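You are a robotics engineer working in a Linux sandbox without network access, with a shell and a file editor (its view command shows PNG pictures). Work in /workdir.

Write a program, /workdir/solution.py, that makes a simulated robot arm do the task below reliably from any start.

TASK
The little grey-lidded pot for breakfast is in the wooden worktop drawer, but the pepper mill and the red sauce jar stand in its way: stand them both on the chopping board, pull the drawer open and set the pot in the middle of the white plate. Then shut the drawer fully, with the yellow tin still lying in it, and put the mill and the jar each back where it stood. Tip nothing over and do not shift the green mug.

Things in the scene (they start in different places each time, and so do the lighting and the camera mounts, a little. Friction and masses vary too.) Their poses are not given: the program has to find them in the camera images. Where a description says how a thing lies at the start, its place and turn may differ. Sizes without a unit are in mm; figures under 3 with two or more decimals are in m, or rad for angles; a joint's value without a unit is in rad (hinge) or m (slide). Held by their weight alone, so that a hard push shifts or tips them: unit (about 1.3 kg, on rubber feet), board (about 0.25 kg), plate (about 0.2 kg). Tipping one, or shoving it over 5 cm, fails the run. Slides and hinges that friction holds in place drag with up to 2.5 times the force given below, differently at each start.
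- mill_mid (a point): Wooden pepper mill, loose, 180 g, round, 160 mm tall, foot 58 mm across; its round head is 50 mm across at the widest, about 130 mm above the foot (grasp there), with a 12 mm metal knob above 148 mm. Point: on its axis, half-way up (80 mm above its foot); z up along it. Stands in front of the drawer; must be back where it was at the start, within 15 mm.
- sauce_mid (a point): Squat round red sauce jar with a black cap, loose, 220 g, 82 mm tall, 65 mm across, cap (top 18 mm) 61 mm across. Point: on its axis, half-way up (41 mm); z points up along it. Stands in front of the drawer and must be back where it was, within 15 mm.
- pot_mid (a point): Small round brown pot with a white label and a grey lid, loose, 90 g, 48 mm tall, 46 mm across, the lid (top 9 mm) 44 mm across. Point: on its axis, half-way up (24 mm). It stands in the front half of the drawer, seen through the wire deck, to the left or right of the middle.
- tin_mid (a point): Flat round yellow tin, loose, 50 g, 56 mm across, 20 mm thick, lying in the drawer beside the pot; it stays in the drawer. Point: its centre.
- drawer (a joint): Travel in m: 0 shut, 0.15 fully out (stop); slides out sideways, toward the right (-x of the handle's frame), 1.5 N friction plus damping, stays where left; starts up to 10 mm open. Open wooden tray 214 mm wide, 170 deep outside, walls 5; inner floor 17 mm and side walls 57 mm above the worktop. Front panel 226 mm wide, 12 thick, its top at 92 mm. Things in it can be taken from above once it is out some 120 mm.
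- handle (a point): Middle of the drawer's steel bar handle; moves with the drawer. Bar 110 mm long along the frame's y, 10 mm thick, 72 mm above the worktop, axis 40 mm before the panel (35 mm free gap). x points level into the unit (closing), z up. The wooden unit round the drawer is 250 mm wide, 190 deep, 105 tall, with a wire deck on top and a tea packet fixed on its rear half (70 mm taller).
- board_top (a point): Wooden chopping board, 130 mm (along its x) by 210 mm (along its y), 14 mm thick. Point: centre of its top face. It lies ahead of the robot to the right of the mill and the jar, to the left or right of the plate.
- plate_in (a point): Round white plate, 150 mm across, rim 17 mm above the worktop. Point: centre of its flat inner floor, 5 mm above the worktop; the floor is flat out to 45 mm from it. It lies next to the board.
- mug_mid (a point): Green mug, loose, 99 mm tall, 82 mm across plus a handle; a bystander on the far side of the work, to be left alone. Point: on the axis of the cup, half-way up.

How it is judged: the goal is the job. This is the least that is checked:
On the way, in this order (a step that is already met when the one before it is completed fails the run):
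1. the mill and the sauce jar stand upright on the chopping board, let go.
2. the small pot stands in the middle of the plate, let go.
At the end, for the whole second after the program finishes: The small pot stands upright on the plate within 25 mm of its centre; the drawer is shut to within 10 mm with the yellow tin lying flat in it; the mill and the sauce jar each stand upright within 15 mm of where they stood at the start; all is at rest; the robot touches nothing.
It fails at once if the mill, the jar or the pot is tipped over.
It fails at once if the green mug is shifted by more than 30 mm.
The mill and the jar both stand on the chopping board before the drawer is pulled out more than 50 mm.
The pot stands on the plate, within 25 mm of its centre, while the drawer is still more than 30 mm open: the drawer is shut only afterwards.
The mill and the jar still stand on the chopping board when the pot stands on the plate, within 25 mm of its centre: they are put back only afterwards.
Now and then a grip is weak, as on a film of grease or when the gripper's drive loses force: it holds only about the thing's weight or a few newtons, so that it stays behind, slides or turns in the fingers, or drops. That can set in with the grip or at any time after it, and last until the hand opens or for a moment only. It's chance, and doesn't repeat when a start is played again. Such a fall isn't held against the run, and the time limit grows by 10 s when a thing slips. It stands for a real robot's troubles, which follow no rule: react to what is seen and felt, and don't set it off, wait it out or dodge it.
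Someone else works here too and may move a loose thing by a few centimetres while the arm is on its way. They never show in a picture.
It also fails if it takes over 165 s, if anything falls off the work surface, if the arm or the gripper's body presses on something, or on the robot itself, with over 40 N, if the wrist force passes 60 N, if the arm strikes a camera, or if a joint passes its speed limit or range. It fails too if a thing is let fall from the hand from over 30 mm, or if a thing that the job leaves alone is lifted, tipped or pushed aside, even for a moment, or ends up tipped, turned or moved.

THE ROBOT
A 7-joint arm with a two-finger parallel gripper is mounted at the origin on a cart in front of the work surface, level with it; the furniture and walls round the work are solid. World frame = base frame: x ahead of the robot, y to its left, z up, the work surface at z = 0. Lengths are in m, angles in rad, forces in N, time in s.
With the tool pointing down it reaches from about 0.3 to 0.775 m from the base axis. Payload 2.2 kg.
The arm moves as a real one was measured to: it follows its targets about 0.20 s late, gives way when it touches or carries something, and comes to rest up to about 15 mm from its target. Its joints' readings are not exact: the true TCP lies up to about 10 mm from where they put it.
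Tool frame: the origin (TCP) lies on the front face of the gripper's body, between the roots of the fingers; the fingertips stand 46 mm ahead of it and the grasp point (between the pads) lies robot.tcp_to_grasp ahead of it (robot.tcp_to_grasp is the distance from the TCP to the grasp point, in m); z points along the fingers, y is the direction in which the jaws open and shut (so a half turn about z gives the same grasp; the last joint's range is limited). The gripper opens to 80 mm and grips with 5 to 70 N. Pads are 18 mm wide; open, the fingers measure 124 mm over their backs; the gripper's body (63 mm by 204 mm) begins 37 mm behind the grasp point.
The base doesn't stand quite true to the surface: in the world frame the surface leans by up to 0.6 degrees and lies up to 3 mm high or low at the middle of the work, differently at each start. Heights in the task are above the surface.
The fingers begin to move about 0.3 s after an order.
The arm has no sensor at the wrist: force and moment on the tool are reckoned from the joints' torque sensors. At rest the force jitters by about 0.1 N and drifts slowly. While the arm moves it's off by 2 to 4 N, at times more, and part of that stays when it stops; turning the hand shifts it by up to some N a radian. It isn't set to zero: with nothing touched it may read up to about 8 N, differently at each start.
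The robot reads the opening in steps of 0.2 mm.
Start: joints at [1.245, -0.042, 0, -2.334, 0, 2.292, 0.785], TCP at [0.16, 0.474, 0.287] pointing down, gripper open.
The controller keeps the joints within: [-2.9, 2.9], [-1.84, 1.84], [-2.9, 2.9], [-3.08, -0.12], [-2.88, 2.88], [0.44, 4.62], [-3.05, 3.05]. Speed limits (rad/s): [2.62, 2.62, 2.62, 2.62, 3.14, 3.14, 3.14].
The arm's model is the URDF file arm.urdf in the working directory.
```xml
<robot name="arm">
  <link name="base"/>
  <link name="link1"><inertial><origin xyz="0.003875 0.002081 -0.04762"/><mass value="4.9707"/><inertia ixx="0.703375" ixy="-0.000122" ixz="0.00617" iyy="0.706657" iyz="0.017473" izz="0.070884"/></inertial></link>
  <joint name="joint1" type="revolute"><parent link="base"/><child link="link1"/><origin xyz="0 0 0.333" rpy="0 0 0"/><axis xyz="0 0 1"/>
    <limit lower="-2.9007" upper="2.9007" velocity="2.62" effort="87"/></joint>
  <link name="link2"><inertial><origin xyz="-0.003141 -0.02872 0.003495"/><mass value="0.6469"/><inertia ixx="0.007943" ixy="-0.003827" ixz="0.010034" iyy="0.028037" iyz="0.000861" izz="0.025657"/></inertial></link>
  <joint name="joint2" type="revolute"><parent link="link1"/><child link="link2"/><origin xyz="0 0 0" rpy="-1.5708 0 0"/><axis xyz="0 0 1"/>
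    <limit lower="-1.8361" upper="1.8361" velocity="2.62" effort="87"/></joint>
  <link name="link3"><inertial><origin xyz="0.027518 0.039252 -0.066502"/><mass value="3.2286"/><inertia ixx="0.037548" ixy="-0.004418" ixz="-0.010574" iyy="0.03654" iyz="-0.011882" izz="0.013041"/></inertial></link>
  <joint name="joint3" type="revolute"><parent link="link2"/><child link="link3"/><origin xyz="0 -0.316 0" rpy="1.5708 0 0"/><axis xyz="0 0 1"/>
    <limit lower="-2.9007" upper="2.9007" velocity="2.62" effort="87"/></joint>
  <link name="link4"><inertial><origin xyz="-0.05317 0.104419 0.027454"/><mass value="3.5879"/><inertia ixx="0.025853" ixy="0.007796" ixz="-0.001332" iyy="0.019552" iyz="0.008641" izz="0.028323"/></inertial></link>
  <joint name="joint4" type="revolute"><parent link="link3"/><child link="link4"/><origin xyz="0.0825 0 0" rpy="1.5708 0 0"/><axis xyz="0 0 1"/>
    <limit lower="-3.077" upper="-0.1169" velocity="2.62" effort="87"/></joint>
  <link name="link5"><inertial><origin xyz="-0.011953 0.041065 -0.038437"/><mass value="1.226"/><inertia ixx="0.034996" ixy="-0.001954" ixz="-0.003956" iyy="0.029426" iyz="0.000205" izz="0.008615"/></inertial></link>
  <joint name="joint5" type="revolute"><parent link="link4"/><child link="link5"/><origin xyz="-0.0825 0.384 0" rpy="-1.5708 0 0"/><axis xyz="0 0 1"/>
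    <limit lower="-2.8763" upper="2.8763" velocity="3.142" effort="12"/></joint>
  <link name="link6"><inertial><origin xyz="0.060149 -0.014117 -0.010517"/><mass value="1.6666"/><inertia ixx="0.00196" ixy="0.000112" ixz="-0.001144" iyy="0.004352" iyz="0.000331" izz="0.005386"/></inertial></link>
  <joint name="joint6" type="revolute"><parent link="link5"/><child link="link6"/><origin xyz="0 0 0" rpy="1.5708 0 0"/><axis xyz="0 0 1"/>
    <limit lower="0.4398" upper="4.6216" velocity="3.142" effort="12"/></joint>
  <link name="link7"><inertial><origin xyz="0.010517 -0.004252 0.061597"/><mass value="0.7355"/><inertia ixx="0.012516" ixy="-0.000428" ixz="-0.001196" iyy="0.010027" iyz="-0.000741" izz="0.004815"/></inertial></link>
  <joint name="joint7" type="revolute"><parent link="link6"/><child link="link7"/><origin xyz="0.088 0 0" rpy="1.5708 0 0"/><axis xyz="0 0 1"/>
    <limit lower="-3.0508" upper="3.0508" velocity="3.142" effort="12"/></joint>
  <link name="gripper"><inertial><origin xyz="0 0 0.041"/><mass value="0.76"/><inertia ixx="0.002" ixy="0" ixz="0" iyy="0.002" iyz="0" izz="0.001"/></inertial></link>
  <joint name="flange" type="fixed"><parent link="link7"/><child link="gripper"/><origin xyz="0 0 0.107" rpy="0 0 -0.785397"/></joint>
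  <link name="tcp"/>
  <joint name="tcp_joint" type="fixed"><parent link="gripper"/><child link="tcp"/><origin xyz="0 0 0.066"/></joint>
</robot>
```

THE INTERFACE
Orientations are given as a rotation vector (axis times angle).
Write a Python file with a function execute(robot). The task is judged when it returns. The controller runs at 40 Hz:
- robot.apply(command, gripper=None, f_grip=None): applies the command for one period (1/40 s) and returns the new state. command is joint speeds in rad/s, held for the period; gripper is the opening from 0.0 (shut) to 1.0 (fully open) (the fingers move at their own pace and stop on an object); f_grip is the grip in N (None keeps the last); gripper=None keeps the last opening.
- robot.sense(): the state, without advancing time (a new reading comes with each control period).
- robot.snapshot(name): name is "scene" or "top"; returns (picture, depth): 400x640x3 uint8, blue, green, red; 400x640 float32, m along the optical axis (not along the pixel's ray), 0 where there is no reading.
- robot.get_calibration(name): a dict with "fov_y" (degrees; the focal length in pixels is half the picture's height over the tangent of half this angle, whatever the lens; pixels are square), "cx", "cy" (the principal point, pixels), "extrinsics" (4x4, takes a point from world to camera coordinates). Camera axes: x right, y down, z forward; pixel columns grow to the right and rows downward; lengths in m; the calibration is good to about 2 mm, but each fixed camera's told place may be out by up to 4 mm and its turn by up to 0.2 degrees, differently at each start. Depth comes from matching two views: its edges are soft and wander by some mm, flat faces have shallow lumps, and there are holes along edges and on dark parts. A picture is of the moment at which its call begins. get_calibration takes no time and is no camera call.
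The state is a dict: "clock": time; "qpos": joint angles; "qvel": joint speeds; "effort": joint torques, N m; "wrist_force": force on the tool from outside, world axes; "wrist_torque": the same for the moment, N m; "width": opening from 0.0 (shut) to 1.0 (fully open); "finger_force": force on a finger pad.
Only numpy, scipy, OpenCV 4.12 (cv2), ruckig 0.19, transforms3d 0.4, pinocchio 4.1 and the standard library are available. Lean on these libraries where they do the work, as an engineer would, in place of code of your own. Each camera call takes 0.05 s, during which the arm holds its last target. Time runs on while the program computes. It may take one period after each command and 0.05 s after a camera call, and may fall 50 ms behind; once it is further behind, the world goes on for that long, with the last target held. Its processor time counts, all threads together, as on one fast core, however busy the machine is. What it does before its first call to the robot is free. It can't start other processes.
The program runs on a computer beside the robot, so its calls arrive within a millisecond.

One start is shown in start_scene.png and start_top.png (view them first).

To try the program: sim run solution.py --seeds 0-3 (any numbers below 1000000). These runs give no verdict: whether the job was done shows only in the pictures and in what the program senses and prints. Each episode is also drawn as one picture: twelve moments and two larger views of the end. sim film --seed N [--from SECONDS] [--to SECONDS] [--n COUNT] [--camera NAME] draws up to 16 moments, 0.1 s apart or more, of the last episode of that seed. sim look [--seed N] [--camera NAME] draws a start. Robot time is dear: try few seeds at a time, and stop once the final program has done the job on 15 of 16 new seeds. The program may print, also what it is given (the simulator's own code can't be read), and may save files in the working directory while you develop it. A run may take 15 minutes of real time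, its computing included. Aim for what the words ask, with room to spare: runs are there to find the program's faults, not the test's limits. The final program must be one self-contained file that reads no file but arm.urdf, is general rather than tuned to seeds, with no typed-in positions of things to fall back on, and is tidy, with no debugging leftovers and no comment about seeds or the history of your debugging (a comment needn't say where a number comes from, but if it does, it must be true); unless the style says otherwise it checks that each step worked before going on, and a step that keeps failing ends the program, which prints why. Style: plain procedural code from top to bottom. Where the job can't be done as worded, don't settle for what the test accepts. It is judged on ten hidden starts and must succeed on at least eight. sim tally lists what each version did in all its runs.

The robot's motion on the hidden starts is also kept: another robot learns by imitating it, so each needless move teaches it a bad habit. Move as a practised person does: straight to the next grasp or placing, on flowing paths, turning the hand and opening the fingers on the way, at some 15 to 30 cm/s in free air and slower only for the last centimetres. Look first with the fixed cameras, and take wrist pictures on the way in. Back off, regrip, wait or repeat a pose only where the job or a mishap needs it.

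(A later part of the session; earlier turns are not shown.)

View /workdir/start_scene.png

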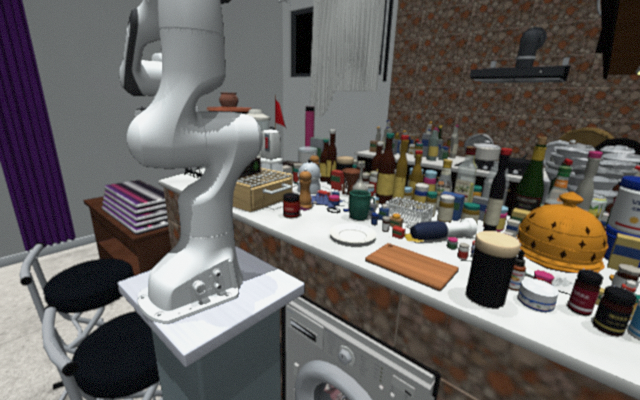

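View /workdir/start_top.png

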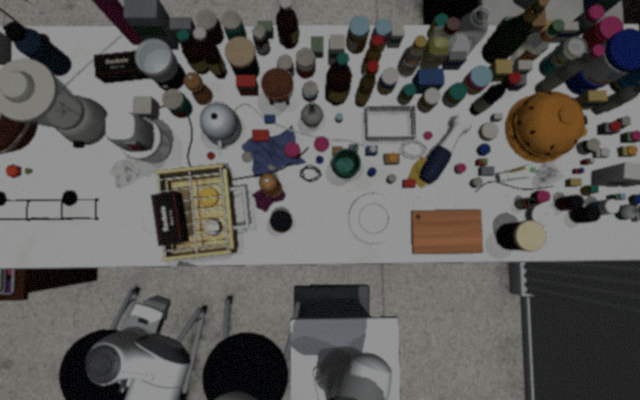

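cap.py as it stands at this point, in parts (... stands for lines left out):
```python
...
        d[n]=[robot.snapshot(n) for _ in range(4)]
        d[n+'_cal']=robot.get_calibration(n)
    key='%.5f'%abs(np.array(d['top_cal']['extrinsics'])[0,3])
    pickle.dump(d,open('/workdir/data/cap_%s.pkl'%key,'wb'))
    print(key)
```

```bash
cd /workdir; cat >> a3.py <<'E'
print('shared mean')
def solve2(k,g):
    rows,pl,cam,H=prep(k);A=[];y=[];mu=np.r_[g[3:10],np.zeros(6)]
    for r in rows:
        obs=[(r['edge'],np.array([0,0,-g[0]]),.0007)]+([(r['b'],np.array([0,g[1],-g[2]]),.0007)] if r['sc']>.52 else [])
        for o,l,s in obs:
            p,h,R=H(r['q'],l);ray=(o-cam)/(o-cam)[2];P=np.c_[np.eye(2),-ray[:2]]
            if np.linalg.norm(P@(o-p))<.014: A.append(P@h/s);y.append(P@(o-p)/s)
        p,h,R=H(r['q'],np.array([0,0,-g[10]]));A.append(h[2:]/.002);y.append((r['top']-p)[2:]/.002)
    W=np.diag(1/np.r_[[.003]*4,[.004]*3,[.003]*3,[.0015]*3]);A.append(W);y.append(W@mu);A=np.vstack(A);y=np.hstack(y)
    e=np.linalg.lstsq(A,y,rcond=None)[0];res=[]
    for nm,rel,q,seen in pl:
        p,h,R=H(q,np.array([0,0,S.THINGS[nm].grip_z*(nm!='x')]));res.append((nm,rel,((seen-p-h@e)*[1,1,0])@R))
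    jaw=np.array([r[2][1] for r in res if r[1] and r[0]!='mill']);per=np.array([b[2][0]-a[2][0] for a,b in zip(res,res[1:]) if b[1] and b[0]!='pot'])
    return A@e-y,e,jaw,per
g0=np.r_[.277,.058,.134,np.zeros(7),.2855]
def f(g):
    o=[solve2(k,g) for k in D];return np.hstack([np.r_[r[0],r[2]/.0012,r[3]/.0025] for r in o]+[(g-g0)/np.r_[[.01]*3,[.008]*7,.0001]])
r=least_squares(f,g0,x_scale=.001,loss='soft_l1');g=r.x;print(g*1e3,r.cost)
for k in D: o=solve2(k,g);print('   ',k,o[0].std().round(2),o[1]*1e3,'jaw',o[2]*1e3,'perp',o[3]*1e3)
E
sed -i 's/^for sj in(\[.003\]\*7,.*/for sj in():/' a3.py; OPENBLAS_NUM_THREADS=1 python3 a3.py
```

```text
shared mean
[278.6  58.5 137.7  -1.7   4.5   2.6  -3.5   9.3 -10.7   6.2 285.5] 98.86190191882616
    0.09161 0.35 [ -1.5   3.4   3.1  -4.4  10.8 -11.2   4.7  -1.7   1.9   2.7   2.    0.6  -0.2] jaw [ 0.5 -1.1  0.5] perp [ 3.8  1.1 -0.8 -1.8]
    0.10440 0.92 [ -2.4   2.3   3.8  -5.6   9.8 -10.3   8.8   1.6  -0.6   5.3   1.5  -1.4  -0.1] jaw [1.5 8.7 0.1 0.4] perp [ 1.1  1.4 -0.5 -1.3]
    0.09749 0.4 [ -0.6   3.8   3.2  -3.9   9.2 -10.8   7.9   0.3  -1.7   4.8  -1.6   0.1   0.5] jaw [ 0.7 -2.4  0.1] perp [ 0.   5.6 -3.8 -1.3]
    0.09580 0.45 [ -2.9   9.1   1.5   2.5  10.3 -12.2   6.8  -4.8   1.9  -4.8   0.2   0.8  -0.6] jaw [-0.2 -0.  -1.1] perp [-0.4  3.5 -3.5 -1.5]
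```

```bash
cd /workdir; mkdir -p old; mv part1.py part2.py old/; cat > solution.py <<'E'
"""Fetch the pot from the drawer, moving the mill and the jar out of its way and back.

Everything is reckoned in the work frame: the world as the top camera sees it, levelled so
that the worktop is z = 0. Two dark marks on the wrist, seen in the same pictures, tell where
the hand really is in that frame. A hand pose is (x, y, z, yaw) of the grasp point, with the
fingers pointing down; a thing's place is the middle of its foot. `w` holds the job's state.
"""
import os
from types import SimpleNamespace

os.environ["OPENBLAS_NUM_THREADS"] = "1"  # idle worker threads would count as processor time

import cv2
import numpy as np
import pinocchio as pin
from ruckig import InputParameter, Ruckig, Trajectory
from scipy.optimize import least_squares
from scipy.spatial.transform import Rotation

cv2.setNumThreads(1)

# The things to be carried. `rings` are the (radius, height) circles that make up the outline
# seen from above; for the mill, that of its knob.
THINGS = {
    "mill": SimpleNamespace(height=0.160, radius=0.029, weight=1.8, grip_z=0.131, grip_width=0.049,
                            rings=[(0.006, 0.156)]),
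    "jar": SimpleNamespace(height=0.082, radius=0.0325, weight=2.2, grip_z=0.071, grip_width=0.061,
                           rings=[(0.0305, 0.082), (0.0325, 0.060), (0.0325, 0.008)]),
    "pot": SimpleNamespace(height=0.048, radius=0.023, weight=0.9, grip_z=0.037, grip_width=0.046,
                           rings=[(0.022, 0.048), (0.023, 0.036), (0.023, 0.012)]),
}
MUG_HEIGHT, MUG_RADIUS, MUG_WITH_HANDLE = 0.099, 0.041, 0.075
BOARD_SIZE, BOARD_TOP = np.array([0.210, 0.130]), 0.014
PLATE_RADIUS, PLATE_RIM, PLATE_FLAT, PLATE_FLOOR = 0.075, 0.017, 0.043, 0.005

# The unit's frame has its origin in the middle of its front: u points out, v along the handle.
UNIT_DEPTH, UNIT_HALF_WIDTH, UNIT_TOP = 0.190, 0.125, 0.105
DECK_WIRES, WIRE_Z = (-0.0083, -0.094), 0.103  # u and z of two cross wires of the deck
PANEL_HALF_WIDTH, PANEL_THICK, PANEL_TOP = 0.113, 0.012, 0.092
TRAY_HALF_WIDTH, TRAY_FLOOR, TRAY_WALL = 0.102, 0.017, 0.057
BAR_OUT, BAR_Z, BAR_RADIUS, BAR_HALF_LENGTH = 0.040, 0.072, 0.005, 0.060
PULL, OPEN, SHUT = 0.128, 0.118, 0.004  # travel to pull to, and what counts as open and as shut

# The hand and the marks on the wrist (a round cap and a button), from the grasp point.
JAW_GAP, FINGER_TIP, FINGER_HALF_WIDTH, PALM = 0.080, 0.0086, 0.009, 0.037
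CAP_TOP, CAP_EDGE, CAP_RADIUS = 0.2855, 0.2786, 0.0325
BUTTON = np.array([0, 0.0585, -0.1377])
GRIP_FORCE, HOOK_OPENING, HOOK_Z = 30.0, 0.3, 0.072

# The arm's response and the usual error of its joint readings, fitted to recorded motions.
STIFFNESS = [400, 400, 400, 15, 15, 15], [40, 30, 50, 25, 35, 25, 10]  # at the flange, at the joints
DAMPING = [37, 37, 37, 2, 2, 2], [5, 8, 6.5, 5.7, 3, 2.2, 1.3]
FRICTION = np.array([0.7, 1.07, 0.6, 0.92, 0.8, 0.69, 0.38])
TORQUE_BIAS = np.array([0.1, -1.1, 0.3, 0.28, 0, 0.08, 0])
ROTOR_INERTIA = np.array([0.2, 0.2, 0.15, 0.14, 0.05, 0.06, 0.06])
READING_ERROR = np.array([0, 0.004, 0.002, -0.003, 0.008, -0.011, 0.005])

# Motion of the grasp point.
DT, DELAY = 1 / 40, 0.115
SPEED, LIFT_SPEED, DRAWER_SPEED, CREEP = 0.25, 0.18, 0.15, 0.025
ACCELERATION, JERK = 0.8, 3.0
TURN_RATIO = 4.0  # the limits on turning (rad) over those on travel (m)
JOINT_SPEED = 0.7 * np.array([2.62, 2.62, 2.62, 2.62, 3.14, 3.14, 3.14])
MOVING_JOINTS = [0, 1, 3, 4, 5, 6]  # joint 3 stays put, which keeps the elbow up

# Looking and keeping clear.
WORK_AREA = np.array([[0.30, -0.50], [0.70, 0.70]])  # the worktop within reach
CELL = 0.002  # grain of the search for things
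NUDGE = 0.056  # how far from its last known place a thing is looked for
LOOK_AT, GLANCE_AT = (0.24, 0.14, 0.06), 0.11  # distances from the goal for top and scene pictures
MAP_ORIGIN, MAP_CELL, MAP_SHAPE = np.array([0.0, -0.7]), 0.005, (180, 300)
SIDE_ROOM, HEAD_ROOM, ARC = 0.012, 0.014, 0.025
TRIES = 5

ARM = pin.buildModelFromUrdf("arm.urdf")
ARM.armature, ARM.gravity = ROTOR_INERTIA, pin.Motion.Zero()  # the controller bears the arm's weight
ARM_DATA, FLANGE, TCP = ARM.createData(), ARM.getFrameId("gripper"), ARM.getFrameId("tcp")


class Failure(Exception):
    """A step of the job that cannot be completed."""


def tries(why):
    """A loop to be left on success; running out of it ends the job."""
    yield from range(TRIES)
    raise Failure(why)


# ---------------------------------------------------------------- geometry

def turn(angle):
    return Rotation.from_euler("z", angle).as_matrix()


def distance(first, second):
    """Distance as seen from above."""
    return np.linalg.norm(first[..., :2] - second[..., :2], axis=-1)


def grid(half_size, step):
    """Level offsets (x, y, 0) on a grid round the origin."""
    nx, ny = np.round(np.broadcast_to(half_size, 2) / step).astype(int)
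    x, y = np.mgrid[-nx:nx + 1, -ny:ny + 1] * step
    return np.dstack([x, y, np.zeros_like(x)])


def circle(radius, count=24):
    angles = np.linspace(0, 2 * np.pi, count, endpoint=False)
    return radius * np.column_stack([np.cos(angles), np.sin(angles), np.zeros(count)])


def in_unit(unit, u, v=0.0, z=0.0):
    return unit.origin + unit.axes @ [u, v, z]


def in_tray(place):
    return abs(place[2] - TRAY_FLOOR) < 0.001


# ---------------------------------------------------------------- pictures

def camera_model(calibration, level):
    """Projection matrix, position and pixel rays of a camera, after the transform `level`."""
    focal = 200 / np.tan(np.radians(calibration["fov_y"]) / 2)
    lens = np.array([[focal, 0, calibration["cx"]], [0, focal, calibration["cy"]], [0, 0, 1]])
    pose = level @ np.linalg.inv(calibration["extrinsics"])
    rows, columns = np.mgrid[:400, :640]
    rays = np.dstack([columns, rows, np.ones_like(rows)]) @ (pose[:3, :3] @ np.linalg.inv(lens)).T
    return SimpleNamespace(matrix=lens @ np.linalg.inv(pose)[:3], position=pose[:3, 3],
                           rays=rays.astype(np.float32), level=level)


def cloud(camera, depth, mask=True):
    """The points of the masked pixels that have a depth reading."""
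    mask = mask & (depth > 0)
    return camera.position + camera.rays[mask] * depth[mask][:, None]


def within_work_area(points):
    return ((points[..., :2] > WORK_AREA[0]) & (points[..., :2] < WORK_AREA[1])).all(axis=-1)


def levelled_camera(calibration, depth):
    """The model of a camera in a frame in which the worktop that it sees is z = 0."""
    points = cloud(camera_model(calibration, np.eye(4)), depth)[::3]
    points = points[within_work_area(points - [0.03, 0, 0]) & (np.abs(points[:, 2]) < 0.025)]
    terms = np.column_stack([points[:, :2], np.ones(len(points))])
    a, b, c = least_squares(lambda plane: terms @ plane - points[:, 2], np.zeros(3),
                            loss="cauchy", f_scale=0.003).x
    level = np.eye(4)
    level[:3, :3], level[2, 3] = Rotation.from_rotvec([-b, a, 0]).as_matrix(), -c
    return camera_model(calibration, level)


def make_view(camera, picture, depth):
    """The per-pixel measures that things are told by; `warmth` is little changed by shadows."""
    blue, green, red = cv2.split(picture.astype(np.float32))
    total = blue + green + red + 30
    light, warmth = total / 3 - 10, (red - blue) / total
    height = np.where(depth > 0, depth * camera.rays[..., 2] + float(camera.position[2]), np.nan)
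    worktop = np.abs(height[::4, ::4]) < 0.01
    return SimpleNamespace(
        camera=camera, depth=depth, height=height,
        green=(green - red > 0.03 * total) & (green > blue),
        light=light / np.median(light[::4, ::4][worktop]),
        warmth=warmth - np.median(warmth[::4, ::4][worktop]))


def sample(camera, image, points, interpolation=cv2.INTER_LINEAR):
    """Values of an image at the pixels where an (m, n, 3) array of points is seen."""
    pixels = cv2.perspectiveTransform(points.astype(np.float32), camera.matrix)
    return cv2.remap(np.asarray(image, np.float32), pixels, None, interpolation)


def hidden_above(view, z):
    """The pixels in which the arm, or anything else that is well above height z, is in the way."""
    above = view.height > max(z + 0.04, UNIT_TOP + 0.015)
    return cv2.dilate(above.astype(np.uint8), np.ones((5, 5), np.uint8))


def share(view, mask, centre, radius):
    """The share of a level disc that a mask takes up."""
    offsets = grid(radius, radius / 8)
    return sample(view.camera, mask, centre + offsets)[np.linalg.norm(offsets, axis=2) <= radius].mean()


def disc(radius):
    """Template of a disc, with negative weights in a band round it."""
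    beyond = np.linalg.norm(grid(radius + 0.016, CELL), axis=2) - radius
    inside, around = beyond < 0, (beyond > 0.004) & (beyond < 0.016)
    return inside / inside.sum() - around / around.sum()


def box(size, angle):
    """Template of a turned rectangle, with negative weights in a band round it."""
    beyond = (np.abs(grid(size.max() / 2 + 0.03, CELL) @ turn(angle))[..., :2] - size / 2).max(axis=2)
    inside, around = beyond < 0, (beyond > 0) & (beyond < 0.012)
    return inside / inside.sum() - around / around.sum()


def match(view, image, template, centre, reach):
    """Best place for a level template within `reach` of `centre`, its score, and that at `centre`."""
    rim = template.shape[0] // 2
    points = centre + grid(reach + rim * CELL, CELL)
    scores = cv2.matchTemplate(sample(view.camera, image, points), template.astype(np.float32), cv2.TM_CCORR)
    row, column = np.unravel_index(scores.argmax(), scores.shape)
    return points[row + rim, column + rim], scores.max(), scores[scores.shape[0] // 2, scores.shape[1] // 2]


def fit_edges(view, image, contrast, points, normals, shifts):
    """The shift that best lays model edges on steps up in the image, and its score (up to 1)."""
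    shifts = shifts.reshape(-1, 1, 3)
    step = (sample(view.camera, image, points + 0.002 * normals + shifts)
            - sample(view.camera, image, points - 0.002 * normals + shifts))
    scores = (step / (np.abs(step) + contrast)).mean(axis=1)
    return shifts[scores.argmax(), 0], scores.max()


def round_edges(view, foot, rings):
    """Edge points and outward normals of an upright round thing as the camera sees it."""
    normals, (radii, heights) = circle(1.0, 48), np.array(rings).T
    sight = foot + [0, 0, heights.mean()] - view.camera.position
    outermost = np.argmax(radii - (normals @ sight / sight[2])[:, None] * heights, axis=1)
    return foot + radii[outermost, None] * normals + heights[outermost, None] * [0, 0, 1], normals


def straight_edges(lines, origin, axes):
    """Edge points and normals along (start, end, normal) lines given in a frame."""
    points = np.vstack([np.linspace(start, end, 24) for start, end, _ in lines])
    return origin + points @ axes.T, np.repeat([normal for _, _, normal in lines], 24, axis=0) @ axes.T


# ---------------------------------------------------------------- finding things

def likeness(view, name, top):
    """1 for pixels of a thing's colour and height, a half for its colour and an unknown height."""
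    below, colour = {"mill": (0.048, view.warmth > 0.08),
                     "jar": (0.025, (view.light < 0.45) & ~view.green),
                     "pot": (0.022, np.abs(view.warmth) < 0.055)}[name]
    return colour * (((view.height > top - below) & (view.height < top + 0.028))
                     + np.float32(0.5) * (view.depth == 0))


def find_thing(view, name, near, reach):
    """The place of the upright mill, jar or pot, or None if it is not plainly seen."""
    thing = THINGS[name]
    top = near[2] + thing.height
    radius, z = (0.022, top - 0.025) if name == "mill" else (thing.radius - 0.003, top)
    place, score, _ = match(view, likeness(view, name, top), disc(radius), np.r_[near[:2], z], reach)
    if score < 0.5 or share(view, hidden_above(view, top), np.r_[place[:2], top], thing.radius) > 0.08:
        return None
    place[2] = near[2]
    image = view.light if name == "jar" else view.warmth if name == "mill" or in_tray(near) else -view.warmth
    shift, sharpness = fit_edges(view, image, 0.04, *round_edges(view, place, thing.rings),
                                 grid(0.009, 0.00075))
    return place + shift if sharpness > 0.1 else place


def is_missing(view, name, place):
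    """Whether enough of a thing's place is in view to tell that it does not stand there."""
    top = place + [0, 0, THINGS[name].height]
    in_view = 1 - hidden_above(view, top[2])
    seen = share(view, in_view, top, 0.018)
    return seen > 0.6 and share(view, in_view * likeness(view, name, top[2]), top, 0.018) < 0.2 * seen


def find_mug(view, near, reach):
    """The mug's place and its outline with the handle, or None if it is not plainly seen."""
    centre, score, _ = match(view, view.green, disc(MUG_RADIUS), np.r_[near[:2], MUG_HEIGHT], reach)
    if score < 0.6 or share(view, hidden_above(view, MUG_HEIGHT), centre, MUG_WITH_HANDLE) > 0.05:
        return None
    around = centre + grid(MUG_WITH_HANDLE, CELL)
    points = np.vstack([around[sample(view.camera, view.green, around) > 0.7], centre + circle(MUG_RADIUS)])
    points = points[distance(points, centre) < MUG_WITH_HANDLE, :2].astype(np.float32)
    return np.r_[centre[:2], 0], cv2.convexHull(points)[:, 0]


def find_plate(view, near, reach, gain):
    """The plate's place, from its shallow dish and then its edges, if it beats `near` by `gain`."""
    pale = (np.abs(view.warmth) < 0.06) & (view.light > 0.3) & (np.abs(view.height) < 0.03)
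    out = np.linalg.norm(grid(PLATE_RADIUS + 0.018, CELL), axis=2)
    rim, around = (out > 0.055) & (out < PLATE_RADIUS - 0.002), np.abs(out - PLATE_RADIUS - 0.011) < 0.007
    floor = (out > 0.032) & (out < PLATE_FLAT)
    template = rim / rim.sum() - 0.7 * around / around.sum() - 0.3 * floor / floor.sum()
    place, score, score_near = match(view, np.where(pale, view.height, 0), template,
                                     np.r_[near[:2], PLATE_RIM], reach)
    if score < max(0.005, score_near + gain):
        return None
    place[2] = 0
    slope = np.hypot(cv2.Sobel(view.light, -1, 1, 0), cv2.Sobel(view.light, -1, 0, 1))
    edges = np.vstack([circle(PLATE_RADIUS, 48) + [0, 0, PLATE_RIM], circle(PLATE_FLAT, 48) + [0, 0, PLATE_FLOOR]])
    shifts = grid(0.007, 0.001).reshape(-1, 1, 3)
    strength = np.minimum(sample(view.camera, slope, place + edges + shifts), 0.3).mean(axis=1)
    return place + shifts[strength.argmax(), 0]


def find_board(view, near, reach, angles, gain):
    """The board's place and its long side's direction, if they beat `near` and `angles[0]` by `gain`.

    What stands on the board or hides it counts neither for nor against a place.
    """
    low = cv2.erode((view.height < 0.035).astype(np.uint8), np.ones((3, 3), np.uint8))
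    like = np.where(view.warmth > 0.08, np.float32(1), np.float32(-1)) * low
    fits = [(*match(view, like, box(BOARD_SIZE, angle), np.r_[near[:2], BOARD_TOP], reach), angle)
            for angle in angles]
    place, score, _, angle = max(fits, key=lambda fit: fit[1])
    return (np.r_[place[:2], 0], angle) if score > max(0.8, fits[0][2] + gain) else None


def find_unit(view):
    """Origin and axes of the unit, from its side walls and the cross wires of its deck."""
    wood = (view.warmth > 0.04) & (view.height > 0.045) & (view.height < 0.125)
    wood[wood] = within_work_area(cloud(view.camera, view.depth, wood))
    count, labels, stats, _ = cv2.connectedComponentsWithStats(
        cv2.morphologyEx(wood.astype(np.uint8), cv2.MORPH_CLOSE, np.ones((7, 7))))
    if count < 2:
        raise Failure("the drawer unit is not in the top picture")
    patch = cloud(view.camera, view.depth, wood & (labels == 1 + stats[1:, cv2.CC_STAT_AREA].argmax()))
    centre, (first, second), degrees = cv2.minAreaRect(patch[:, :2].astype(np.float32))
    along = np.radians(degrees + 90 * (second > first))
    outward = along + np.pi / 2 * (1 if np.cos(along) < 0 else -1)
    origin = np.r_[centre, 0] + turn(outward)[:, 0] * UNIT_DEPTH / 2

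    lines = [((-0.18, v, UNIT_TOP), (-0.01, v, UNIT_TOP), (0, -np.sign(v), 0))
             for v in (-UNIT_HALF_WIDTH, UNIT_HALF_WIDTH)]
    lines += [((u + side * 0.003, -0.1, WIRE_Z), (u + side * 0.003, 0.1, WIRE_Z), (side, 0, 0))
              for u in DECK_WIRES for side in (-1, 1)]
    for swing, reach, step in ((0.08, 0.03, 0.002), (0.016, 0.003, 0.0005)):
        fits = [(*fit_edges(view, view.warmth, 0.03, *straight_edges(lines, origin, turn(angle)),
                            grid(reach, step)), angle)
                for angle in outward + np.linspace(-swing, swing, 9)]
        shift, score, outward = max(fits, key=lambda fit: fit[1])
        origin = origin + shift
    if score < 0.3:
        raise Failure("the drawer unit cannot be made out")
    return SimpleNamespace(origin=origin, axes=turn(outward), yaw=(outward - np.pi) % (2 * np.pi))


def find_drawer(view, unit):
    """How far the drawer is out, from its handle and the top of its panel, or None if hidden."""
    lines = [((u, -0.045, BAR_Z), (u, 0.045, BAR_Z), (np.sign(u - BAR_OUT), 0, 0))
             for u in (BAR_OUT - BAR_RADIUS, BAR_OUT + BAR_RADIUS)]
    lines.append(((0, -0.1, PANEL_TOP), (0, 0.1, PANEL_TOP), (-1, 0, 0)))
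    shift, score = fit_edges(view, view.warmth * view.light, 0.01, *straight_edges(lines, unit.origin, unit.axes),
                             np.arange(-0.004, 0.155, 0.0005)[:, None] * unit.axes[:, 0])
    out = shift @ unit.axes[:, 0]
    hidden = share(view, hidden_above(view, BAR_Z), in_unit(unit, out + BAR_OUT / 2, 0, BAR_Z), 0.045)
    return out if score > 0.5 and hidden < 0.1 else None


# ---------------------------------------------------------------- where the hand is
# Its error is put down to 13 numbers: seven joint offsets, and the top camera's shift and turn.

def kinematics(w, q, local=(0, 0, 0)):
    """A point of the hand (from the grasp point), the tool's axes and the point's Jacobian."""
    jacobian = pin.computeFrameJacobian(ARM, ARM_DATA, q + w.errors[:7], TCP, pin.LOCAL_WORLD_ALIGNED)
    tcp = pin.SE3(w.top.level) * pin.updateFramePlacement(ARM, ARM_DATA, TCP)
    lever = tcp.rotation @ np.add(local, [0, 0, w.robot.tcp_to_grasp])
    linear, angular = w.top.level[:3, :3] @ jacobian[:3], w.top.level[:3, :3] @ jacobian[3:]
    point = tcp.translation + lever
    point = point + w.errors[7:10] + pin.skew(w.errors[10:]) @ (point - w.top.position)
    return point, tcp.rotation.copy(), np.vstack([linear - pin.skew(lever) @ angular, angular])


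def hand_point(w):
    return kinematics(w, w.state["qpos"])[0]


def joints_for(w, pose, q):
    """Joint readings for a hand pose, by Newton steps from the nearby readings `q`."""
    axes, q = Rotation.from_euler("xz", [np.pi, pose[3]]).as_matrix(), q.copy()
    for _ in range(3):
        point, now, jacobian = kinematics(w, q)
        q[MOVING_JOINTS] += np.linalg.solve(jacobian[:, MOVING_JOINTS],
                                            np.r_[pose[:3] - point, pin.log3(axes @ now.T)])
    return q


def expect_mark(w, local):
    """Where a mark on the wrist should be, the tool's axes, and how the errors move the mark."""
    point, axes, jacobian = kinematics(w, w.state["qpos"], local)
    model = np.hstack([jacobian[:3], np.eye(3), -pin.skew(point - w.top.position)])
    return point + model @ (w.estimate - w.errors), axes, model


def kalman_update(w, model, surprise, noise):
    """Take in a measurement, unless it is far off all that is known; tells whether it was taken."""
    weight = np.linalg.inv(model @ w.covariance @ model.T + noise ** 2 * np.eye(len(surprise)))
    if surprise @ weight @ surprise > 25:
        return False
    gain = w.covariance @ model.T @ weight
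    w.estimate = w.estimate + gain @ surprise
    w.covariance = w.covariance - gain @ model @ w.covariance
    return True


def sight_mark(w, view, local, lines, reach, least_score):
    """Refine the errors from the direction in which a dark mark with these edges is seen."""
    point, axes, model = expect_mark(w, local)
    points, normals = straight_edges(lines, point, axes)
    shift, _ = fit_edges(view, view.light, 0.1, points, normals, grid(reach, reach / 10))
    fine, score = fit_edges(view, view.light, 0.1, points + shift, normals, grid(reach / 10, reach / 50))
    sight = point - w.top.position
    return score > least_score and kalman_update(
        w, model[:2] - np.outer(sight[:2] / sight[2], model[2]), (shift + fine)[:2], 0.0008)


def calibrate(w, view):
    """Use the cap for the wrist's place and height, and the button below it for the hand's tilt."""
    w.covariance[7:10, 7:10] += 0.0003 ** 2 * np.eye(3)
    normals = circle(1.0, 16)
    cap = [(CAP_RADIUS * normal, CAP_RADIUS * normal, normal) for normal in normals]
    if not sight_mark(w, view, (0, 0, -CAP_EDGE), cap, 0.02, 0.45):
        return
    top, _, model = expect_mark(w, (0, 0, -CAP_TOP))
    heights = sample(view.camera, view.height, top + grid(0.012, CELL), cv2.INTER_NEAREST)
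    if np.isfinite(heights).sum() > 30 and kalman_update(
            w, model[2:], np.array([np.nanmedian(heights) - top[2]]), 0.002):
        w.sightings += 1

    point, axes, _ = expect_mark(w, BUTTON)
    sight = point - w.top.position
    if sight @ axes[:, 1] < -0.07 * sight[2]:  # otherwise the wrist hides the button
        button = [((x, -0.003, 0), (x, 0.003, 0), (np.sign(x), 0, 0)) for x in (-0.0105, 0.0105)]
        button += [((-0.009, y, 0), (0.009, y, 0), (0, np.sign(y), 0)) for y in (-0.004, 0.004)]
        sight_mark(w, view, BUTTON, button, 0.007, 0.6)


# ---------------------------------------------------------------- moving the hand
# It follows two jerk-limited strokes at once: `across` (x, y, yaw) and `lift` (z).

def new_stroke(w, state, target, limits, end_speed):
    request, path = InputParameter(len(target)), Trajectory(len(target))
    request.current_position, request.current_velocity, request.current_acceleration = state
    request.target_position, request.target_velocity = list(target), list(end_speed)
    request.max_velocity, request.max_acceleration, request.max_jerk = map(list, limits)
    Ruckig(len(target)).calculate(request, path)
    return SimpleNamespace(path=path, start=w.state["clock"], end=w.state["clock"] + path.duration)


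def stroke_at(stroke, time):
    """Position, speed and acceleration; after its end a stroke runs on at its end speed."""
    return stroke.path.at_time(time - stroke.start)


def stroke_across(w, pose, speed=SPEED, end_speed=(0, 0, 0)):
    state = stroke_at(w.across, w.state["clock"])
    way = np.abs(pose[:2] - state[0][:2])
    parts = np.r_[np.maximum(way / (np.linalg.norm(way) + 1e-9), 0.5), TURN_RATIO]
    return new_stroke(w, state, pose[[0, 1, 3]], np.outer([speed, ACCELERATION, JERK], parts), end_speed)


def stroke_lift(w, z, end_speed=0.0):
    return new_stroke(w, stroke_at(w.lift, w.state["clock"]), [z],
                      [[LIFT_SPEED], [ACCELERATION], [JERK]], [end_speed])


def planned(across, lift, time):
    """The pose, its speed and its acceleration that two strokes give at a time."""
    return np.hstack([stroke_at(across, time), stroke_at(lift, time)])[:, [0, 1, 3, 2]]


def planned_pose(w):
    return planned(w.across, w.lift, w.state["clock"])[0]


def stopping_pose(w):
    """Where the hand can smoothly come to rest."""
    return [1, 0.3, 0.04] @ planned(w.across, w.lift, w.state["clock"])


def brake(w):
    rest = stopping_pose(w)
    w.across, w.lift = stroke_across(w, rest), stroke_lift(w, rest[2])


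def hold(w, point, yaw):
    """End both strokes at once, as on touching something."""
    w.across, w.lift = (new_stroke(w, (part, [0] * len(part), [0] * len(part)), part,
                                   np.ones((3, len(part))), [0] * len(part))
                        for part in ([point[0], point[1], yaw], [point[2]]))


def time_left(w):
    """Until the arm has come to the end of both strokes."""
    return max(w.across.end, w.lift.end) + DELAY - w.state["clock"]


def tick(w, lead=0.0):
    """One control period: aim as far ahead of the strokes as the arm's impedance asks.

    The arm then follows the strokes DELAY late. `lead` puts the aim further ahead, for a
    target that is going to be held during a picture.
    """
    now, step = w.state["clock"], 0.02
    w.errors = w.errors + 5 * DT * (w.estimate - w.errors)
    motion = planned(w.across, w.lift, now + lead)
    before, q, after = (joints_for(w, [1, t, t * t / 2] @ motion, w.recent[-1, 1:]) for t in (-step, 0, step))
    speed, acceleration = (after - before) / (2 * step), (after - 2 * q + before) / step ** 2
    w.recent = np.vstack([w.recent[-9:], np.r_[now + lead, q]])
    lag = [np.interp(now - DELAY, w.recent[:, 0], angles) for angles in w.recent.T[1:]] - w.state["qpos"]
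    w.trim = np.clip(w.trim + 1.5 * DT * lag, -0.04, 0.04)

    jacobian = pin.computeFrameJacobian(ARM, ARM_DATA, q, FLANGE, pin.LOCAL_WORLD_ALIGNED)
    stiffness, damping = (jacobian.T @ np.diag(flange) @ jacobian + np.diag(joints)
                          for flange, joints in (STIFFNESS, DAMPING))
    torque = (pin.rnea(ARM, ARM_DATA, q, speed, acceleration) + damping @ speed + TORQUE_BIAS
              + FRICTION * np.tanh(speed / 0.02) + jacobian[2] * (THINGS[w.held].weight if w.held else 0))
    aim = q + np.linalg.solve(stiffness, torque) + 0.3 * lag + w.trim

    command = np.clip(0.5 * (aim - w.target) / DT, -JOINT_SPEED, JOINT_SPEED)
    w.target = w.target + command * DT
    w.state = w.robot.apply(command, gripper=w.opening, f_grip=GRIP_FORCE)
    w.force = (w.force + w.state["wrist_force"]) / 2
    if np.linalg.norm(w.force) > 35:
        raise Failure("the hand is pressing hard on something")


def wait(w, seconds, done=lambda: False):
    """Keep to the strokes for a time, or until `done`; tells whether it came true."""
    end = w.state["clock"] + seconds
    while w.state["clock"] < end and not done():
        tick(w)
    return done()


# ---------------------------------------------------------------- keeping track of the scene

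def survey(robot):
    """Find everything in the first pictures and set up the state of the job."""
    picture, depth = robot.snapshot("top")
    scene_depth = robot.snapshot("scene")[1]
    w = SimpleNamespace(robot=robot, held=None, unsure=set(),
                        top=levelled_camera(robot.get_calibration("top"), depth),
                        scene=levelled_camera(robot.get_calibration("scene"), scene_depth))
    view = make_view(w.top, picture, depth)

    w.unit = find_unit(view)
    middle, reach = np.r_[WORK_AREA.mean(axis=0), 0], np.diff(WORK_AREA, axis=0)[0] / 2
    in_front = in_unit(w.unit, 0.14), np.array([0.12, 0.08])
    found = {"mill": find_thing(view, "mill", *in_front),
             "jar": find_thing(view, "jar", *in_front),
             "pot": find_thing(view, "pot", in_unit(w.unit, -0.055, 0, TRAY_FLOOR), np.array([0.08, 0.04])),
             "plate": find_plate(view, middle, reach - 0.04, 0),
             "board": find_board(view, middle, reach - 0.05, np.radians(np.arange(66, 115, 6)), 0),
             "mug": find_mug(view, middle, reach),
             "drawer": find_drawer(view, w.unit)}
    missing = [name for name, result in found.items() if result is None]
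    if missing:
        raise Failure("not found in the top picture: " + ", ".join(missing))
    w.out, w.at = found.pop("drawer"), found
    (w.at["board"], w.board_yaw), (w.at["mug"], w.mug_outline) = found["board"], found["mug"]
    w.home = {name: w.at[name] for name in ("mill", "jar")}

    points = cloud(w.top, depth, view.height > 0.025)
    fixed = points[:, 0] > WORK_AREA[0, 0]
    for name, radius in (("mill", 0.05), ("jar", 0.05), ("mug", MUG_WITH_HANDLE)):
        fixed &= distance(points, w.at[name]) > radius
    w.clutter = np.zeros(MAP_SHAPE, np.float32)
    np.maximum.at(w.clutter, map_cells(points[fixed]), points[fixed, 2])

    points = cloud(w.scene, scene_depth)
    points = points[within_work_area(points)]
    w.side_points = {}
    for name, radius, low, high in (("mill", 0.04, 0.015, 0.1), ("jar", 0.043, 0.015, 0.06),
                                    ("plate", PLATE_RADIUS + 0.005, 0.008, 0.025)):
        part = points[(distance(points, w.at[name]) < radius) & (points[:, 2] > low) & (points[:, 2] < high)]
        if len(part) > 60:
            w.side_points[name] = part[::len(part) // 60] - w.at[name]

    w.errors = w.estimate = np.r_[READING_ERROR, np.zeros(6)]
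    w.covariance = np.diag(np.repeat([0.003, 0.005, 0.003, 0.0015], [4, 3, 3, 3]) ** 2)
    w.sightings, w.state = 0, robot.sense()
    point, axes, _ = kinematics(w, w.state["qpos"])
    hold(w, point, np.arctan2(axes[1, 0], axes[0, 0]))
    w.target, w.trim, w.opening, w.force = w.state["qpos"], np.zeros(7), 1.0, w.state["wrist_force"]
    w.recent = np.r_[w.state["clock"] - DT, w.target][None]
    return w


def within_board(w, place, margin):
    return np.all(np.abs((place - w.at["board"]) @ turn(w.board_yaw))[:2] < BOARD_SIZE / 2 - margin)


def standing(w, point):
    """The place of a thing that stands below a point, on the tray, board, plate or worktop."""
    u, v, _ = (point - w.unit.origin) @ w.unit.axes
    if -UNIT_DEPTH < u < w.out and abs(v) < TRAY_HALF_WIDTH:
        return np.r_[point[:2], TRAY_FLOOR]
    if within_board(w, point, 0):
        return np.r_[point[:2], BOARD_TOP]
    return np.r_[point[:2], PLATE_FLOOR if distance(point, w.at["plate"]) < PLATE_RADIUS else 0]


def update_thing(w, view, name, reach):
    place = find_thing(view, name, w.at[name], reach)
    if place is not None and abs(standing(w, place)[2] - place[2]) > 0.001:
        place = find_thing(view, name, standing(w, place), 0.01)
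    if place is not None:
        w.at[name] = place
        w.unsure.discard(name)
    elif is_missing(view, name, w.at[name]):
        w.unsure.add(name)


def update_drawer(w, out):
    """Note the drawer's travel; a pot that stands in it has gone along."""
    if w.held != "pot" and in_tray(w.at["pot"]):
        w.at["pot"] = w.at["pot"] + (out - w.out) * w.unit.axes[:, 0]
    w.out = out


def look(w):
    """Take a top picture and bring the hand's calibration and all that is in view up to date."""
    tick(w, lead=DT)
    view = make_view(w.top, *w.robot.snapshot("top"))
    calibrate(w, view)
    out = find_drawer(view, w.unit)
    if out is not None:
        update_drawer(w, out)
        w.unsure.discard("drawer")
    board = find_board(view, w.at["board"], NUDGE, w.board_yaw + np.radians([0, -8, 8]), 0.15)
    if board:
        w.at["board"], w.board_yaw = board
    mug = find_mug(view, w.at["mug"], NUDGE)
    if mug and distance(mug[0], w.at["mug"]) > 0.008:
        w.at["mug"], w.mug_outline = mug
    plate = find_plate(view, w.at["plate"], NUDGE, 0.002)
    if plate is not None:
        w.at["plate"] = plate
    for name in THINGS:
        if name != w.held:
            update_thing(w, view, name, NUDGE)
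    w.state = w.robot.sense()
    return view


def side_shift(camera, depth, points):
    """The level shift that best lays a thing's points on a depth picture, and the misfit it saves."""
    shifts = grid(NUDGE, CELL).reshape(-1, 1, 3)
    moved = points + shifts
    seen = sample(camera, depth, moved, cv2.INTER_NEAREST)
    beyond = seen - (moved @ camera.matrix[2, :3] + camera.matrix[2, 3])
    misfit = np.where((seen == 0) | (beyond < -0.07), 0.6, np.minimum(np.abs(beyond) / 0.015, 1)).mean(axis=1)
    return shifts[misfit.argmin(), 0], misfit[len(misfit) // 2] - misfit.min()


def glance(w, name):
    """See from the side whether a thing has been moved since the arm came to hide it from above."""
    tick(w, lead=DT)
    shift, saved = side_shift(w.scene, w.robot.snapshot("scene")[1], w.at[name] + w.side_points[name])
    if saved > 0.25 and np.linalg.norm(shift) > 0.01:
        w.at[name] = w.at[name] + shift
    w.state = w.robot.sense()


# ---------------------------------------------------------------- clear paths

def map_cells(points):
    cells = np.round((points[..., :2] - MAP_ORIGIN) / MAP_CELL).astype(int)
    return np.clip(cells[..., 0], 0, MAP_SHAPE[0] - 1), np.clip(cells[..., 1], 0, MAP_SHAPE[1] - 1)


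def obstacle_map(w, without=None):
    """Heights of all that stands about, each widened by the room to be kept beside it."""
    corners = np.array([[1, 1, 0], [1, -1, 0], [-1, -1, 0], [-1, 1, 0]]) / 2
    shapes = [(w.mug_outline, MUG_HEIGHT), (w.at["plate"] + circle(PLATE_RADIUS), PLATE_RIM),
              (w.at["board"] + corners * np.r_[BOARD_SIZE, 0] @ turn(w.board_yaw).T, BOARD_TOP)]
    shapes += [(w.at[name] + circle(thing.radius), w.at[name][2] + thing.height)
               for name, thing in THINGS.items() if name not in (w.held, without)]
    for back, front, half_width, top in (
            (-UNIT_DEPTH, 0, UNIT_HALF_WIDTH, UNIT_TOP),
            (0, w.out, PANEL_HALF_WIDTH, TRAY_WALL),
            (w.out - PANEL_THICK, w.out, PANEL_HALF_WIDTH, PANEL_TOP),
            (w.out, w.out + BAR_OUT + BAR_RADIUS, BAR_HALF_LENGTH, BAR_Z + BAR_RADIUS)):
        outline = corners * [front - back, 2 * half_width, 0] @ w.unit.axes.T
        shapes.append((in_unit(w.unit, (back + front) / 2) + outline, top))
    heights = np.zeros(MAP_SHAPE, np.float32)
    for outline, top in sorted(shapes, key=lambda shape: shape[1]):
        cv2.fillConvexPoly(heights, np.column_stack(map_cells(outline)[::-1]).astype(np.int32), float(top))
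    size = 2 * round(SIDE_ROOM / MAP_CELL) + 1
    return cv2.dilate(np.maximum(heights, w.clutter), np.ones((size, size), np.uint8))


def underside(load=None):
    """Points that make up the underside of the open hand and its load, from the grasp point."""
    parts = [grid(np.array([0.032, 0.102]), 0.0102).reshape(-1, 3) + [0, 0, PALM],
             grid(np.array([0.01, 0.06]), 0.01).reshape(-1, 3) - [0, 0, FINGER_TIP]]
    if load:
        parts += [circle(radius, 16) - [0, 0, THINGS[load].grip_z] for radius in (THINGS[load].radius, 0.012)]
    return np.vstack(parts)


def lowest(heights, body, poses):
    """For each pose, the height of the grasp point at which the body has its head room."""
    points = poses[:, None, :3] + body @ turn(poses[:, 3:]).transpose(0, 2, 1)
    return (heights[map_cells(points)] - body[:, 2]).max(axis=1) + HEAD_ROOM


def hand_over(w, name, place):
    """The pose that holds a thing at a place, turned as little as the things round it allow."""
    z = place[2] + THINGS[name].grip_z
    turns = np.radians([0] if in_tray(place) else [0, -15, 15, -30, 30, -45, 45, -60, 60, -75, -90])
    poses = np.array([[*place[:2], z, w.unit.yaw + angle] for angle in turns])
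    shortfall = np.maximum(lowest(obstacle_map(w, without=name), underside(), poses) - z - 0.004, 0)
    return poses[np.argmin(shortfall + 0.003 * np.abs(turns))]


def is_clear(w, way, across, lift):
    """Whether two strokes keep their head room, except right above the two ends of the way."""
    poses = np.array([planned(across, lift, time)[0] for time in np.linspace(w.state["clock"], across.end, 25)])
    to_ends = np.min([np.linalg.norm((poses - end) * [1, 1, 0, 0.05], axis=1)
                      for end in (way.start, way.target)], axis=0)
    return np.all((to_ends < 0.004) | (poses[:, 2] > lowest(way.heights, way.body, poses) - 0.002))


def plan_way(w, target):
    """Set out for a pose by rising to a height that clears all between here and there."""
    way = SimpleNamespace(start=planned_pose(w), target=target, heights=obstacle_map(w),
                          body=underside(w.held), phase="up")
    cruise = lowest(way.heights, way.body, np.linspace(way.start, target, 60)).max() + ARC
    w.lift = stroke_lift(w, max(cruise, way.start[2], target[2]))
    return way


def travel(w, goal, opening=None, watch=None, give_up=lambda: False, end_speed=0.0, early=0.0):
    """Go to the pose `goal()` in one arc: up, across and down, each begun as soon as it is clear.

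    Pictures on the way keep the goal up to date; `watch` names the thing that it depends on.
    Returns True `early` seconds before the end, or False on `give_up` or on running into something.
    """
    opening = w.opening if opening is None else opening
    w.opening = max(w.opening, opening)
    way = plan_way(w, goal())
    looks = [far for far in LOOK_AT if far < distance(way.start, way.target) - 0.01]
    glances = [watch] if looks and watch in w.side_points else []
    while True:
        now = w.state["clock"]
        if way.phase == "up":
            across = stroke_across(w, way.target)
            if is_clear(w, way, across, w.lift) or now > w.lift.end:
                w.across, w.opening, way.phase = across, opening, "across"
        if way.phase == "across":
            lift = stroke_lift(w, way.target[2], end_speed)
            ready = w.sightings > 0 and (w.held or abs(w.state["width"] - opening) < 0.3)
            if ready and (is_clear(w, way, w.across, lift) or now > w.across.end):
                w.lift, way.phase, way.free_force = lift, "down", w.force
            elif now > w.across.end + 2:
                raise Failure("the fingers do not move" if w.sightings else "the wrist is not seen from above")
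        tick(w)

        if give_up():
            brake(w)
            return False
        if way.phase == "down" and w.force[2] - way.free_force[2] > 9:
            hold(w, hand_point(w), way.target[3])
            return False
        if way.phase == "down" and time_left(w) <= early:
            return True

        before = dict(w.at)
        if looks and distance(hand_point(w), way.target) < looks[0]:
            looks.pop(0)
            look(w)
        elif glances and np.linalg.norm((planned_pose(w) - way.target)[:3]) < GLANCE_AT:
            glance(w, glances.pop())
        else:
            continue
        target = goal()
        if max(distance(target, way.target), *(distance(w.at[name], before[name]) for name in before)) > 0.012:
            way = plan_way(w, target)
        elif distance(target, way.target) > 0.001:
            way.target[:2] = target[:2]
            if way.phase != "up":
                w.across = stroke_across(w, way.target)


def stand_aside(w, place):
    """Take the hand to the left of a place, where the arm does not hide it from above."""
    here = planned_pose(w)
    pose = np.r_[place[:2] + [0, 0.15], here[2:]]
    pose[2] = max(lowest(obstacle_map(w), underside(), np.linspace(here, pose, 30)).max() + ARC, here[2])
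    travel(w, lambda: pose, opening=1.0)


def make_sure(w, name):
    """If it is in doubt where a thing or the drawer is, get the arm out of the way and look."""
    if name in w.unsure:
        stand_aside(w, in_unit(w.unit, w.out + BAR_OUT) if name == "drawer" else w.at[name])
        view = look(w)
        if name in w.unsure and name in THINGS:
            update_thing(w, view, name, 0.2)
    if name in w.unsure:
        raise Failure(f"the {name} is not to be seen" + (" standing upright" if name in THINGS else ""))


# ---------------------------------------------------------------- carrying things

def spot(w, name, where):
    """The place for a thing: back "home", on the "plate" or on the "board"."""
    if where == "home":
        return w.home[name]
    if where == "plate":
        return w.at["plate"] + [0, 0, PLATE_FLOOR]
    # The jar goes nearer the unit and the tall mill further off, with room for the hand between.
    offsets = grid(np.array([0.065, 0.025]), 0.005).reshape(-1, 3)
    places = w.at["board"] + offsets @ turn(w.board_yaw).T + [0, 0, BOARD_TOP]
    preferred, other = (0.05, "mill") if name == "jar" else (-0.045, "jar")
    crowding = np.maximum(0.085 - distance(places, w.at[other]), 0)
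    return places[np.argmin(distance(offsets, np.array([preferred, 0])) + 5 * crowding)]


def stands_at(w, name, where):
    if name in w.unsure:
        return False
    if where == "board":
        return within_board(w, w.at[name], THINGS[name].radius - 0.008)
    return distance(w.at[name], spot(w, name, where)) < (0.01 if where == "home" else 0.016)


def finger_gap(w):
    return w.state["width"] * JAW_GAP


def grip_is_failing(w):
    return w.state["finger_force"] < 0.5 * GRIP_FORCE or finger_gap(w) < w.grip_gap - 0.0015


def hand_is_empty(w):
    return finger_gap(w) < 0.004 or (w.state["finger_force"] < 0.3 and finger_gap(w) < w.grip_gap - 0.008)


def pick(w, name):
    """Reach for a thing and close on it; tells whether it is held firmly and at its width."""
    thing, opening = THINGS[name], 1.0
    if in_tray(w.at[name]):  # leave the outer finger as much room from the tray's wall as from the pot
        to_wall = TRAY_HALF_WIDTH - abs((w.at[name] - w.unit.origin) @ w.unit.axes[:, 1])
        opening = np.clip((to_wall - 0.010 + thing.radius) / JAW_GAP, 0.72, 1.0)
    if not travel(w, lambda: hand_over(w, name, w.at[name]), opening, name, lambda: name in w.unsure, early=0.33):
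        w.unsure.add(name)
        return False
    w.opening = 0.0
    firm = wait(w, 1.0, lambda: w.state["finger_force"] > 0.6 * GRIP_FORCE)
    w.grip_gap = finger_gap(w)
    if abs(w.grip_gap - thing.grip_width) > 0.007:
        w.unsure.add(name)
    elif firm:
        w.held = name
        return True
    print(f"no firm grip on the {name}")
    w.opening = opening
    wait(w, 1.5, lambda: w.state["width"] > opening - 0.1)
    return False


def landing_spot(w, name, destination):
    """The nearest place between where the held thing stood and its destination to stand it on."""
    pose = stopping_pose(w)
    places = np.linspace(w.at[name], destination, 30) * [1, 1, 0]
    poses = np.column_stack([places, np.full(30, pose[3])])
    free = lowest(obstacle_map(w), underside(name), poses) < THINGS[name].grip_z + HEAD_ROOM + 0.001
    places = np.vstack([w.at[name], destination, places[free]])
    return places[distance(places, pose).argmin()]


def set_down(w, name, where):
    """Carry the held thing to its spot and let go. If the grip fails, land it as soon as can be."""
    above = np.array([0, 0, 0.005, 0])
    arrived = travel(w, lambda: hand_over(w, name, spot(w, name, where)) + above, watch=where,
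                     give_up=lambda: grip_is_failing(w), end_speed=-CREEP)
    last_held = hand_point(w)
    if not arrived and grip_is_failing(w):
        print(f"the grip on the {name} is failing")
        landing = np.r_[landing_spot(w, name, spot(w, name, where)), planned_pose(w)[3]]
        landing[2] += THINGS[name].grip_z
        arrived = travel(w, lambda: landing + above, give_up=lambda: hand_is_empty(w), end_speed=-CREEP)
    if arrived:
        free_force = w.force[2]
        wait(w, 0.45, lambda: w.force[2] - free_force > 2.5)
        hold(w, np.r_[planned_pose(w)[:2], hand_point(w)[2]], planned_pose(w)[3])
    w.at[name] = standing(w, hand_point(w))
    if hand_is_empty(w):
        print(f"the {name} has slipped out of the hand")
        w.at[name] = standing(w, (last_held + hand_point(w)) / 2)
        w.unsure.add(name)
    elif hand_point(w)[2] - THINGS[name].grip_z > w.at[name][2] + 0.028:
        raise Failure(f"the {name} has met something in its way and cannot be put down")
    gap, w.held, w.opening = finger_gap(w), None, 1.0
    if name not in w.unsure:
        wait(w, 1.0, lambda: finger_gap(w) > gap + 0.0015)


def move_thing(w, name, where):
    """See to it that a thing stands where it should, beginning afresh if the hand loses it."""
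    for _ in tries(f"the {name} cannot be brought to its place ({where})"):
        make_sure(w, name)
        if stands_at(w, name, where):
            return
        if pick(w, name):
            set_down(w, name, where)


# ---------------------------------------------------------------- the drawer
# It is worked with the fingertips behind the bar and the hand's long side along it: a grip on
# the bar would swing that long side over the mug or the board.

def hook_pose(w, u):
    return np.r_[in_unit(w.unit, u, 0, HOOK_Z), w.unit.yaw]


def finger_u(w):
    return (hand_point(w) - w.unit.origin) @ w.unit.axes[:, 0]


def reach_behind_handle(w):
    """Put the fingertips into the gap between the bar and the panel; tells whether they got there."""
    make_sure(w, "drawer")
    if travel(w, lambda: hook_pose(w, w.out + (BAR_OUT - BAR_RADIUS) / 2), HOOK_OPENING, early=0.3):
        return True
    w.unsure.add("drawer")
    return False


def pull_drawer(w):
    """Draw the bar out, look into the drawer, and ease the fingers off the bar."""
    behind_bar = BAR_OUT - BAR_RADIUS - FINGER_HALF_WIDTH
    free_force, outward = w.force, w.unit.axes[:, 0]
    w.across = stroke_across(w, hook_pose(w, PULL + behind_bar), DRAWER_SPEED)
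    if wait(w, time_left(w) - 0.15, lambda: (free_force - w.force) @ outward > 15):
        hold(w, hand_point(w), w.unit.yaw)
    update_drawer(w, finger_u(w) - behind_bar)
    look(w)
    w.across = stroke_across(w, hook_pose(w, finger_u(w) - 0.002))


def push_drawer(w):
    """Push the panel, slowly at the last, until the stop is felt, and ease the fingers off it."""
    free_force, outward = w.force, w.unit.axes[:, 0]
    w.across = stroke_across(w, hook_pose(w, FINGER_HALF_WIDTH + 0.005), DRAWER_SPEED, -CREEP * outward)
    if not wait(w, time_left(w), lambda: (w.force - free_force) @ outward > 15):
        sliding_force = w.force
        wait(w, 0.5, lambda: (w.force - sliding_force) @ outward > 2.5)
    update_drawer(w, max(finger_u(w) - FINGER_HALF_WIDTH - 0.002, 0))
    hold(w, hook_pose(w, finger_u(w)), w.unit.yaw)
    w.across = stroke_across(w, hook_pose(w, finger_u(w) + 0.0035))


# ---------------------------------------------------------------- the job
# A step is felt as it is done, and seen in the pictures taken on the way to the next one.

def do_job(w):
    for _ in tries("the drawer cannot be pulled open"):
        move_thing(w, "mill", "board")
        move_thing(w, "jar", "board")
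        if reach_behind_handle(w) and stands_at(w, "mill", "board") and stands_at(w, "jar", "board"):
            pull_drawer(w)
            if w.out > OPEN:
                break

    for _ in tries("the drawer cannot be shut with the pot on the plate"):
        move_thing(w, "pot", "plate")
        if reach_behind_handle(w) and stands_at(w, "pot", "plate"):
            push_drawer(w)
            if w.out < SHUT:
                break

    ends = ("pot", "plate"), ("jar", "home"), ("mill", "home")
    for _ in tries("things do not stay as they should be at the end"):
        for name, where in ends:
            move_thing(w, name, where)
        stand_aside(w, hand_point(w))
        look(w)
        if w.out > SHUT:
            if reach_behind_handle(w):
                push_drawer(w)
        elif all(stands_at(w, name, where) for name, where in ends):
            return


def execute(robot):
    try:
        w = survey(robot)
        do_job(w)
    except Failure as failure:
        print("Stopped:", failure)
        return
    off = {name: 1000 * distance(w.at[name], spot(w, name, where))
           for name, where in (("pot", "plate"), ("jar", "home"), ("mill", "home"))}
    print(f"Done: drawer {1000 * max(w.out, 0):.0f} mm out;",
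          ", ".join(f"{name} {gap:.0f} mm from its spot" for name, gap in off.items()))
E
cat > lib.py <<'E'
import pickle,glob,numpy as np,solution as S,types,cv2
np.set_printoptions(suppress=True,linewidth=220,precision=1)
def load(key):
    L=pickle.load(open('data/run_%s.pkl'%key,'rb'));sh=[]
    for k in range((L['nshots']+24)//25): sh+=pickle.load(open('data/shots_%s_%d.pkl'%(key,k),'rb'))
    cam=S.camera_model(L['cal']['top'],L['level'])
    L['shots']=[x for x in sh if x[0]=='top'];L['all']=sh
    return L,cam,lambda i:S.make_view(cam,L['shots'][i][2],(L['shots'][i][3]*1e-4).astype('f4'))
def at(L,t): return min(L['ticks'],key=lambda x:abs(x[0]['clock']-t))
E
cat > replay.py <<'E'
# feed the recorded pictures to the new perception
from lib import *
import sys,time
S.tick=lambda *a,**k:None
for k in sys.argv[1:]:
    L,cam,V=load(k);sc=[x for x in L['all'] if x[0]=='scene']
    scene=(sc[0][2],(sc[0][3]*1e-4).astype('f4')) if sc else pickle.load(open('data/cap_%s.pkl'%k,'rb'))['scene'][0]
    class R:
        tcp_to_grasp=.0374;i=0
        def sense(s): return L['shots'][s.i][1]
        def get_calibration(s,n): return L['cal'][n]
        def snapshot(s,n): x=L['shots'][s.i];return (x[2],(x[3]*1e-4).astype('f4')) if n=='top' else scene
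    r=R();t=time.process_time();w=S.survey(r);print('==',k,round(time.process_time()-t,2),{n:len(p) for n,p in w.side_points.items()},{n:x*1e3 for n,x in w.at.items()},round(w.out*1e3,1))
    oku=S.kalman_update;ofe=S.fit_edges;ev=[]
    def ku(w,m,s,n): r=oku(w,m,s,n);ev.append((s*1e3).round(1).tolist() if r else 'REJ%s'%(s*1e3));return r
    def fe(v,im,c,p,n,sh):
        r=ofe(v,im,c,p,n,sh)
        if c==.01: ev.append('dr%.2f@%d'%(r[1],-r[0][1]*1e3))
        if c==.1 and sh.size<400: ev.append('s%.2f'%r[1])
        return r
    S.kalman_update=ku;S.fit_edges=fe;T=L['ticks'];tp=0
    for i in range(1,len(L['shots'])):
        r.i=i;w.state=r.sense();t=w.state['clock']
        for a,b in zip(T,T[1:]):
            if tp<=b[0]['clock']<t and a[5] and not b[5]: w.state=b[0];w.at[a[5]]=S.standing(w,S.hand_point(w))
        for e in L['ev']:
            if e[2]=='pull_drawer' and e[0]<t<=e[1]+.01: w.state=r.sense();S.update_drawer(w,S.finger_u(w)-.026)
            if e[2]=='push_drawer' and tp<=e[1]<t: S.update_drawer(w,0)
        tp=t;w.state=r.sense();w.held=at(L,t)[5];prev=dict(w.at);ev.clear();po=w.out;c=time.process_time();S.look(w);c=time.process_time()-c;w.errors=w.estimate
        print('%.1f %.3f'%(t,c),S.hand_point(w)*1e3,*ev,'out %.1f'%(w.out*1e3) if w.out!=po else '',w.unsure or '',*['%s%s'%(n,(w.at[n]-prev[n])[:2]*1e3) for n in prev if S.distance(w.at[n],prev[n])>.0015],'pot-unseen' if w.at['pot'] is prev['pot'] and w.held!='pot' else '')
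    print(w.estimate*1e3);S.kalman_update=oku;S.fit_edges=ofe
E
python3 replay.py 0.09161 0.10440 0.09749 0.09580 | sed 's/array//g'
```

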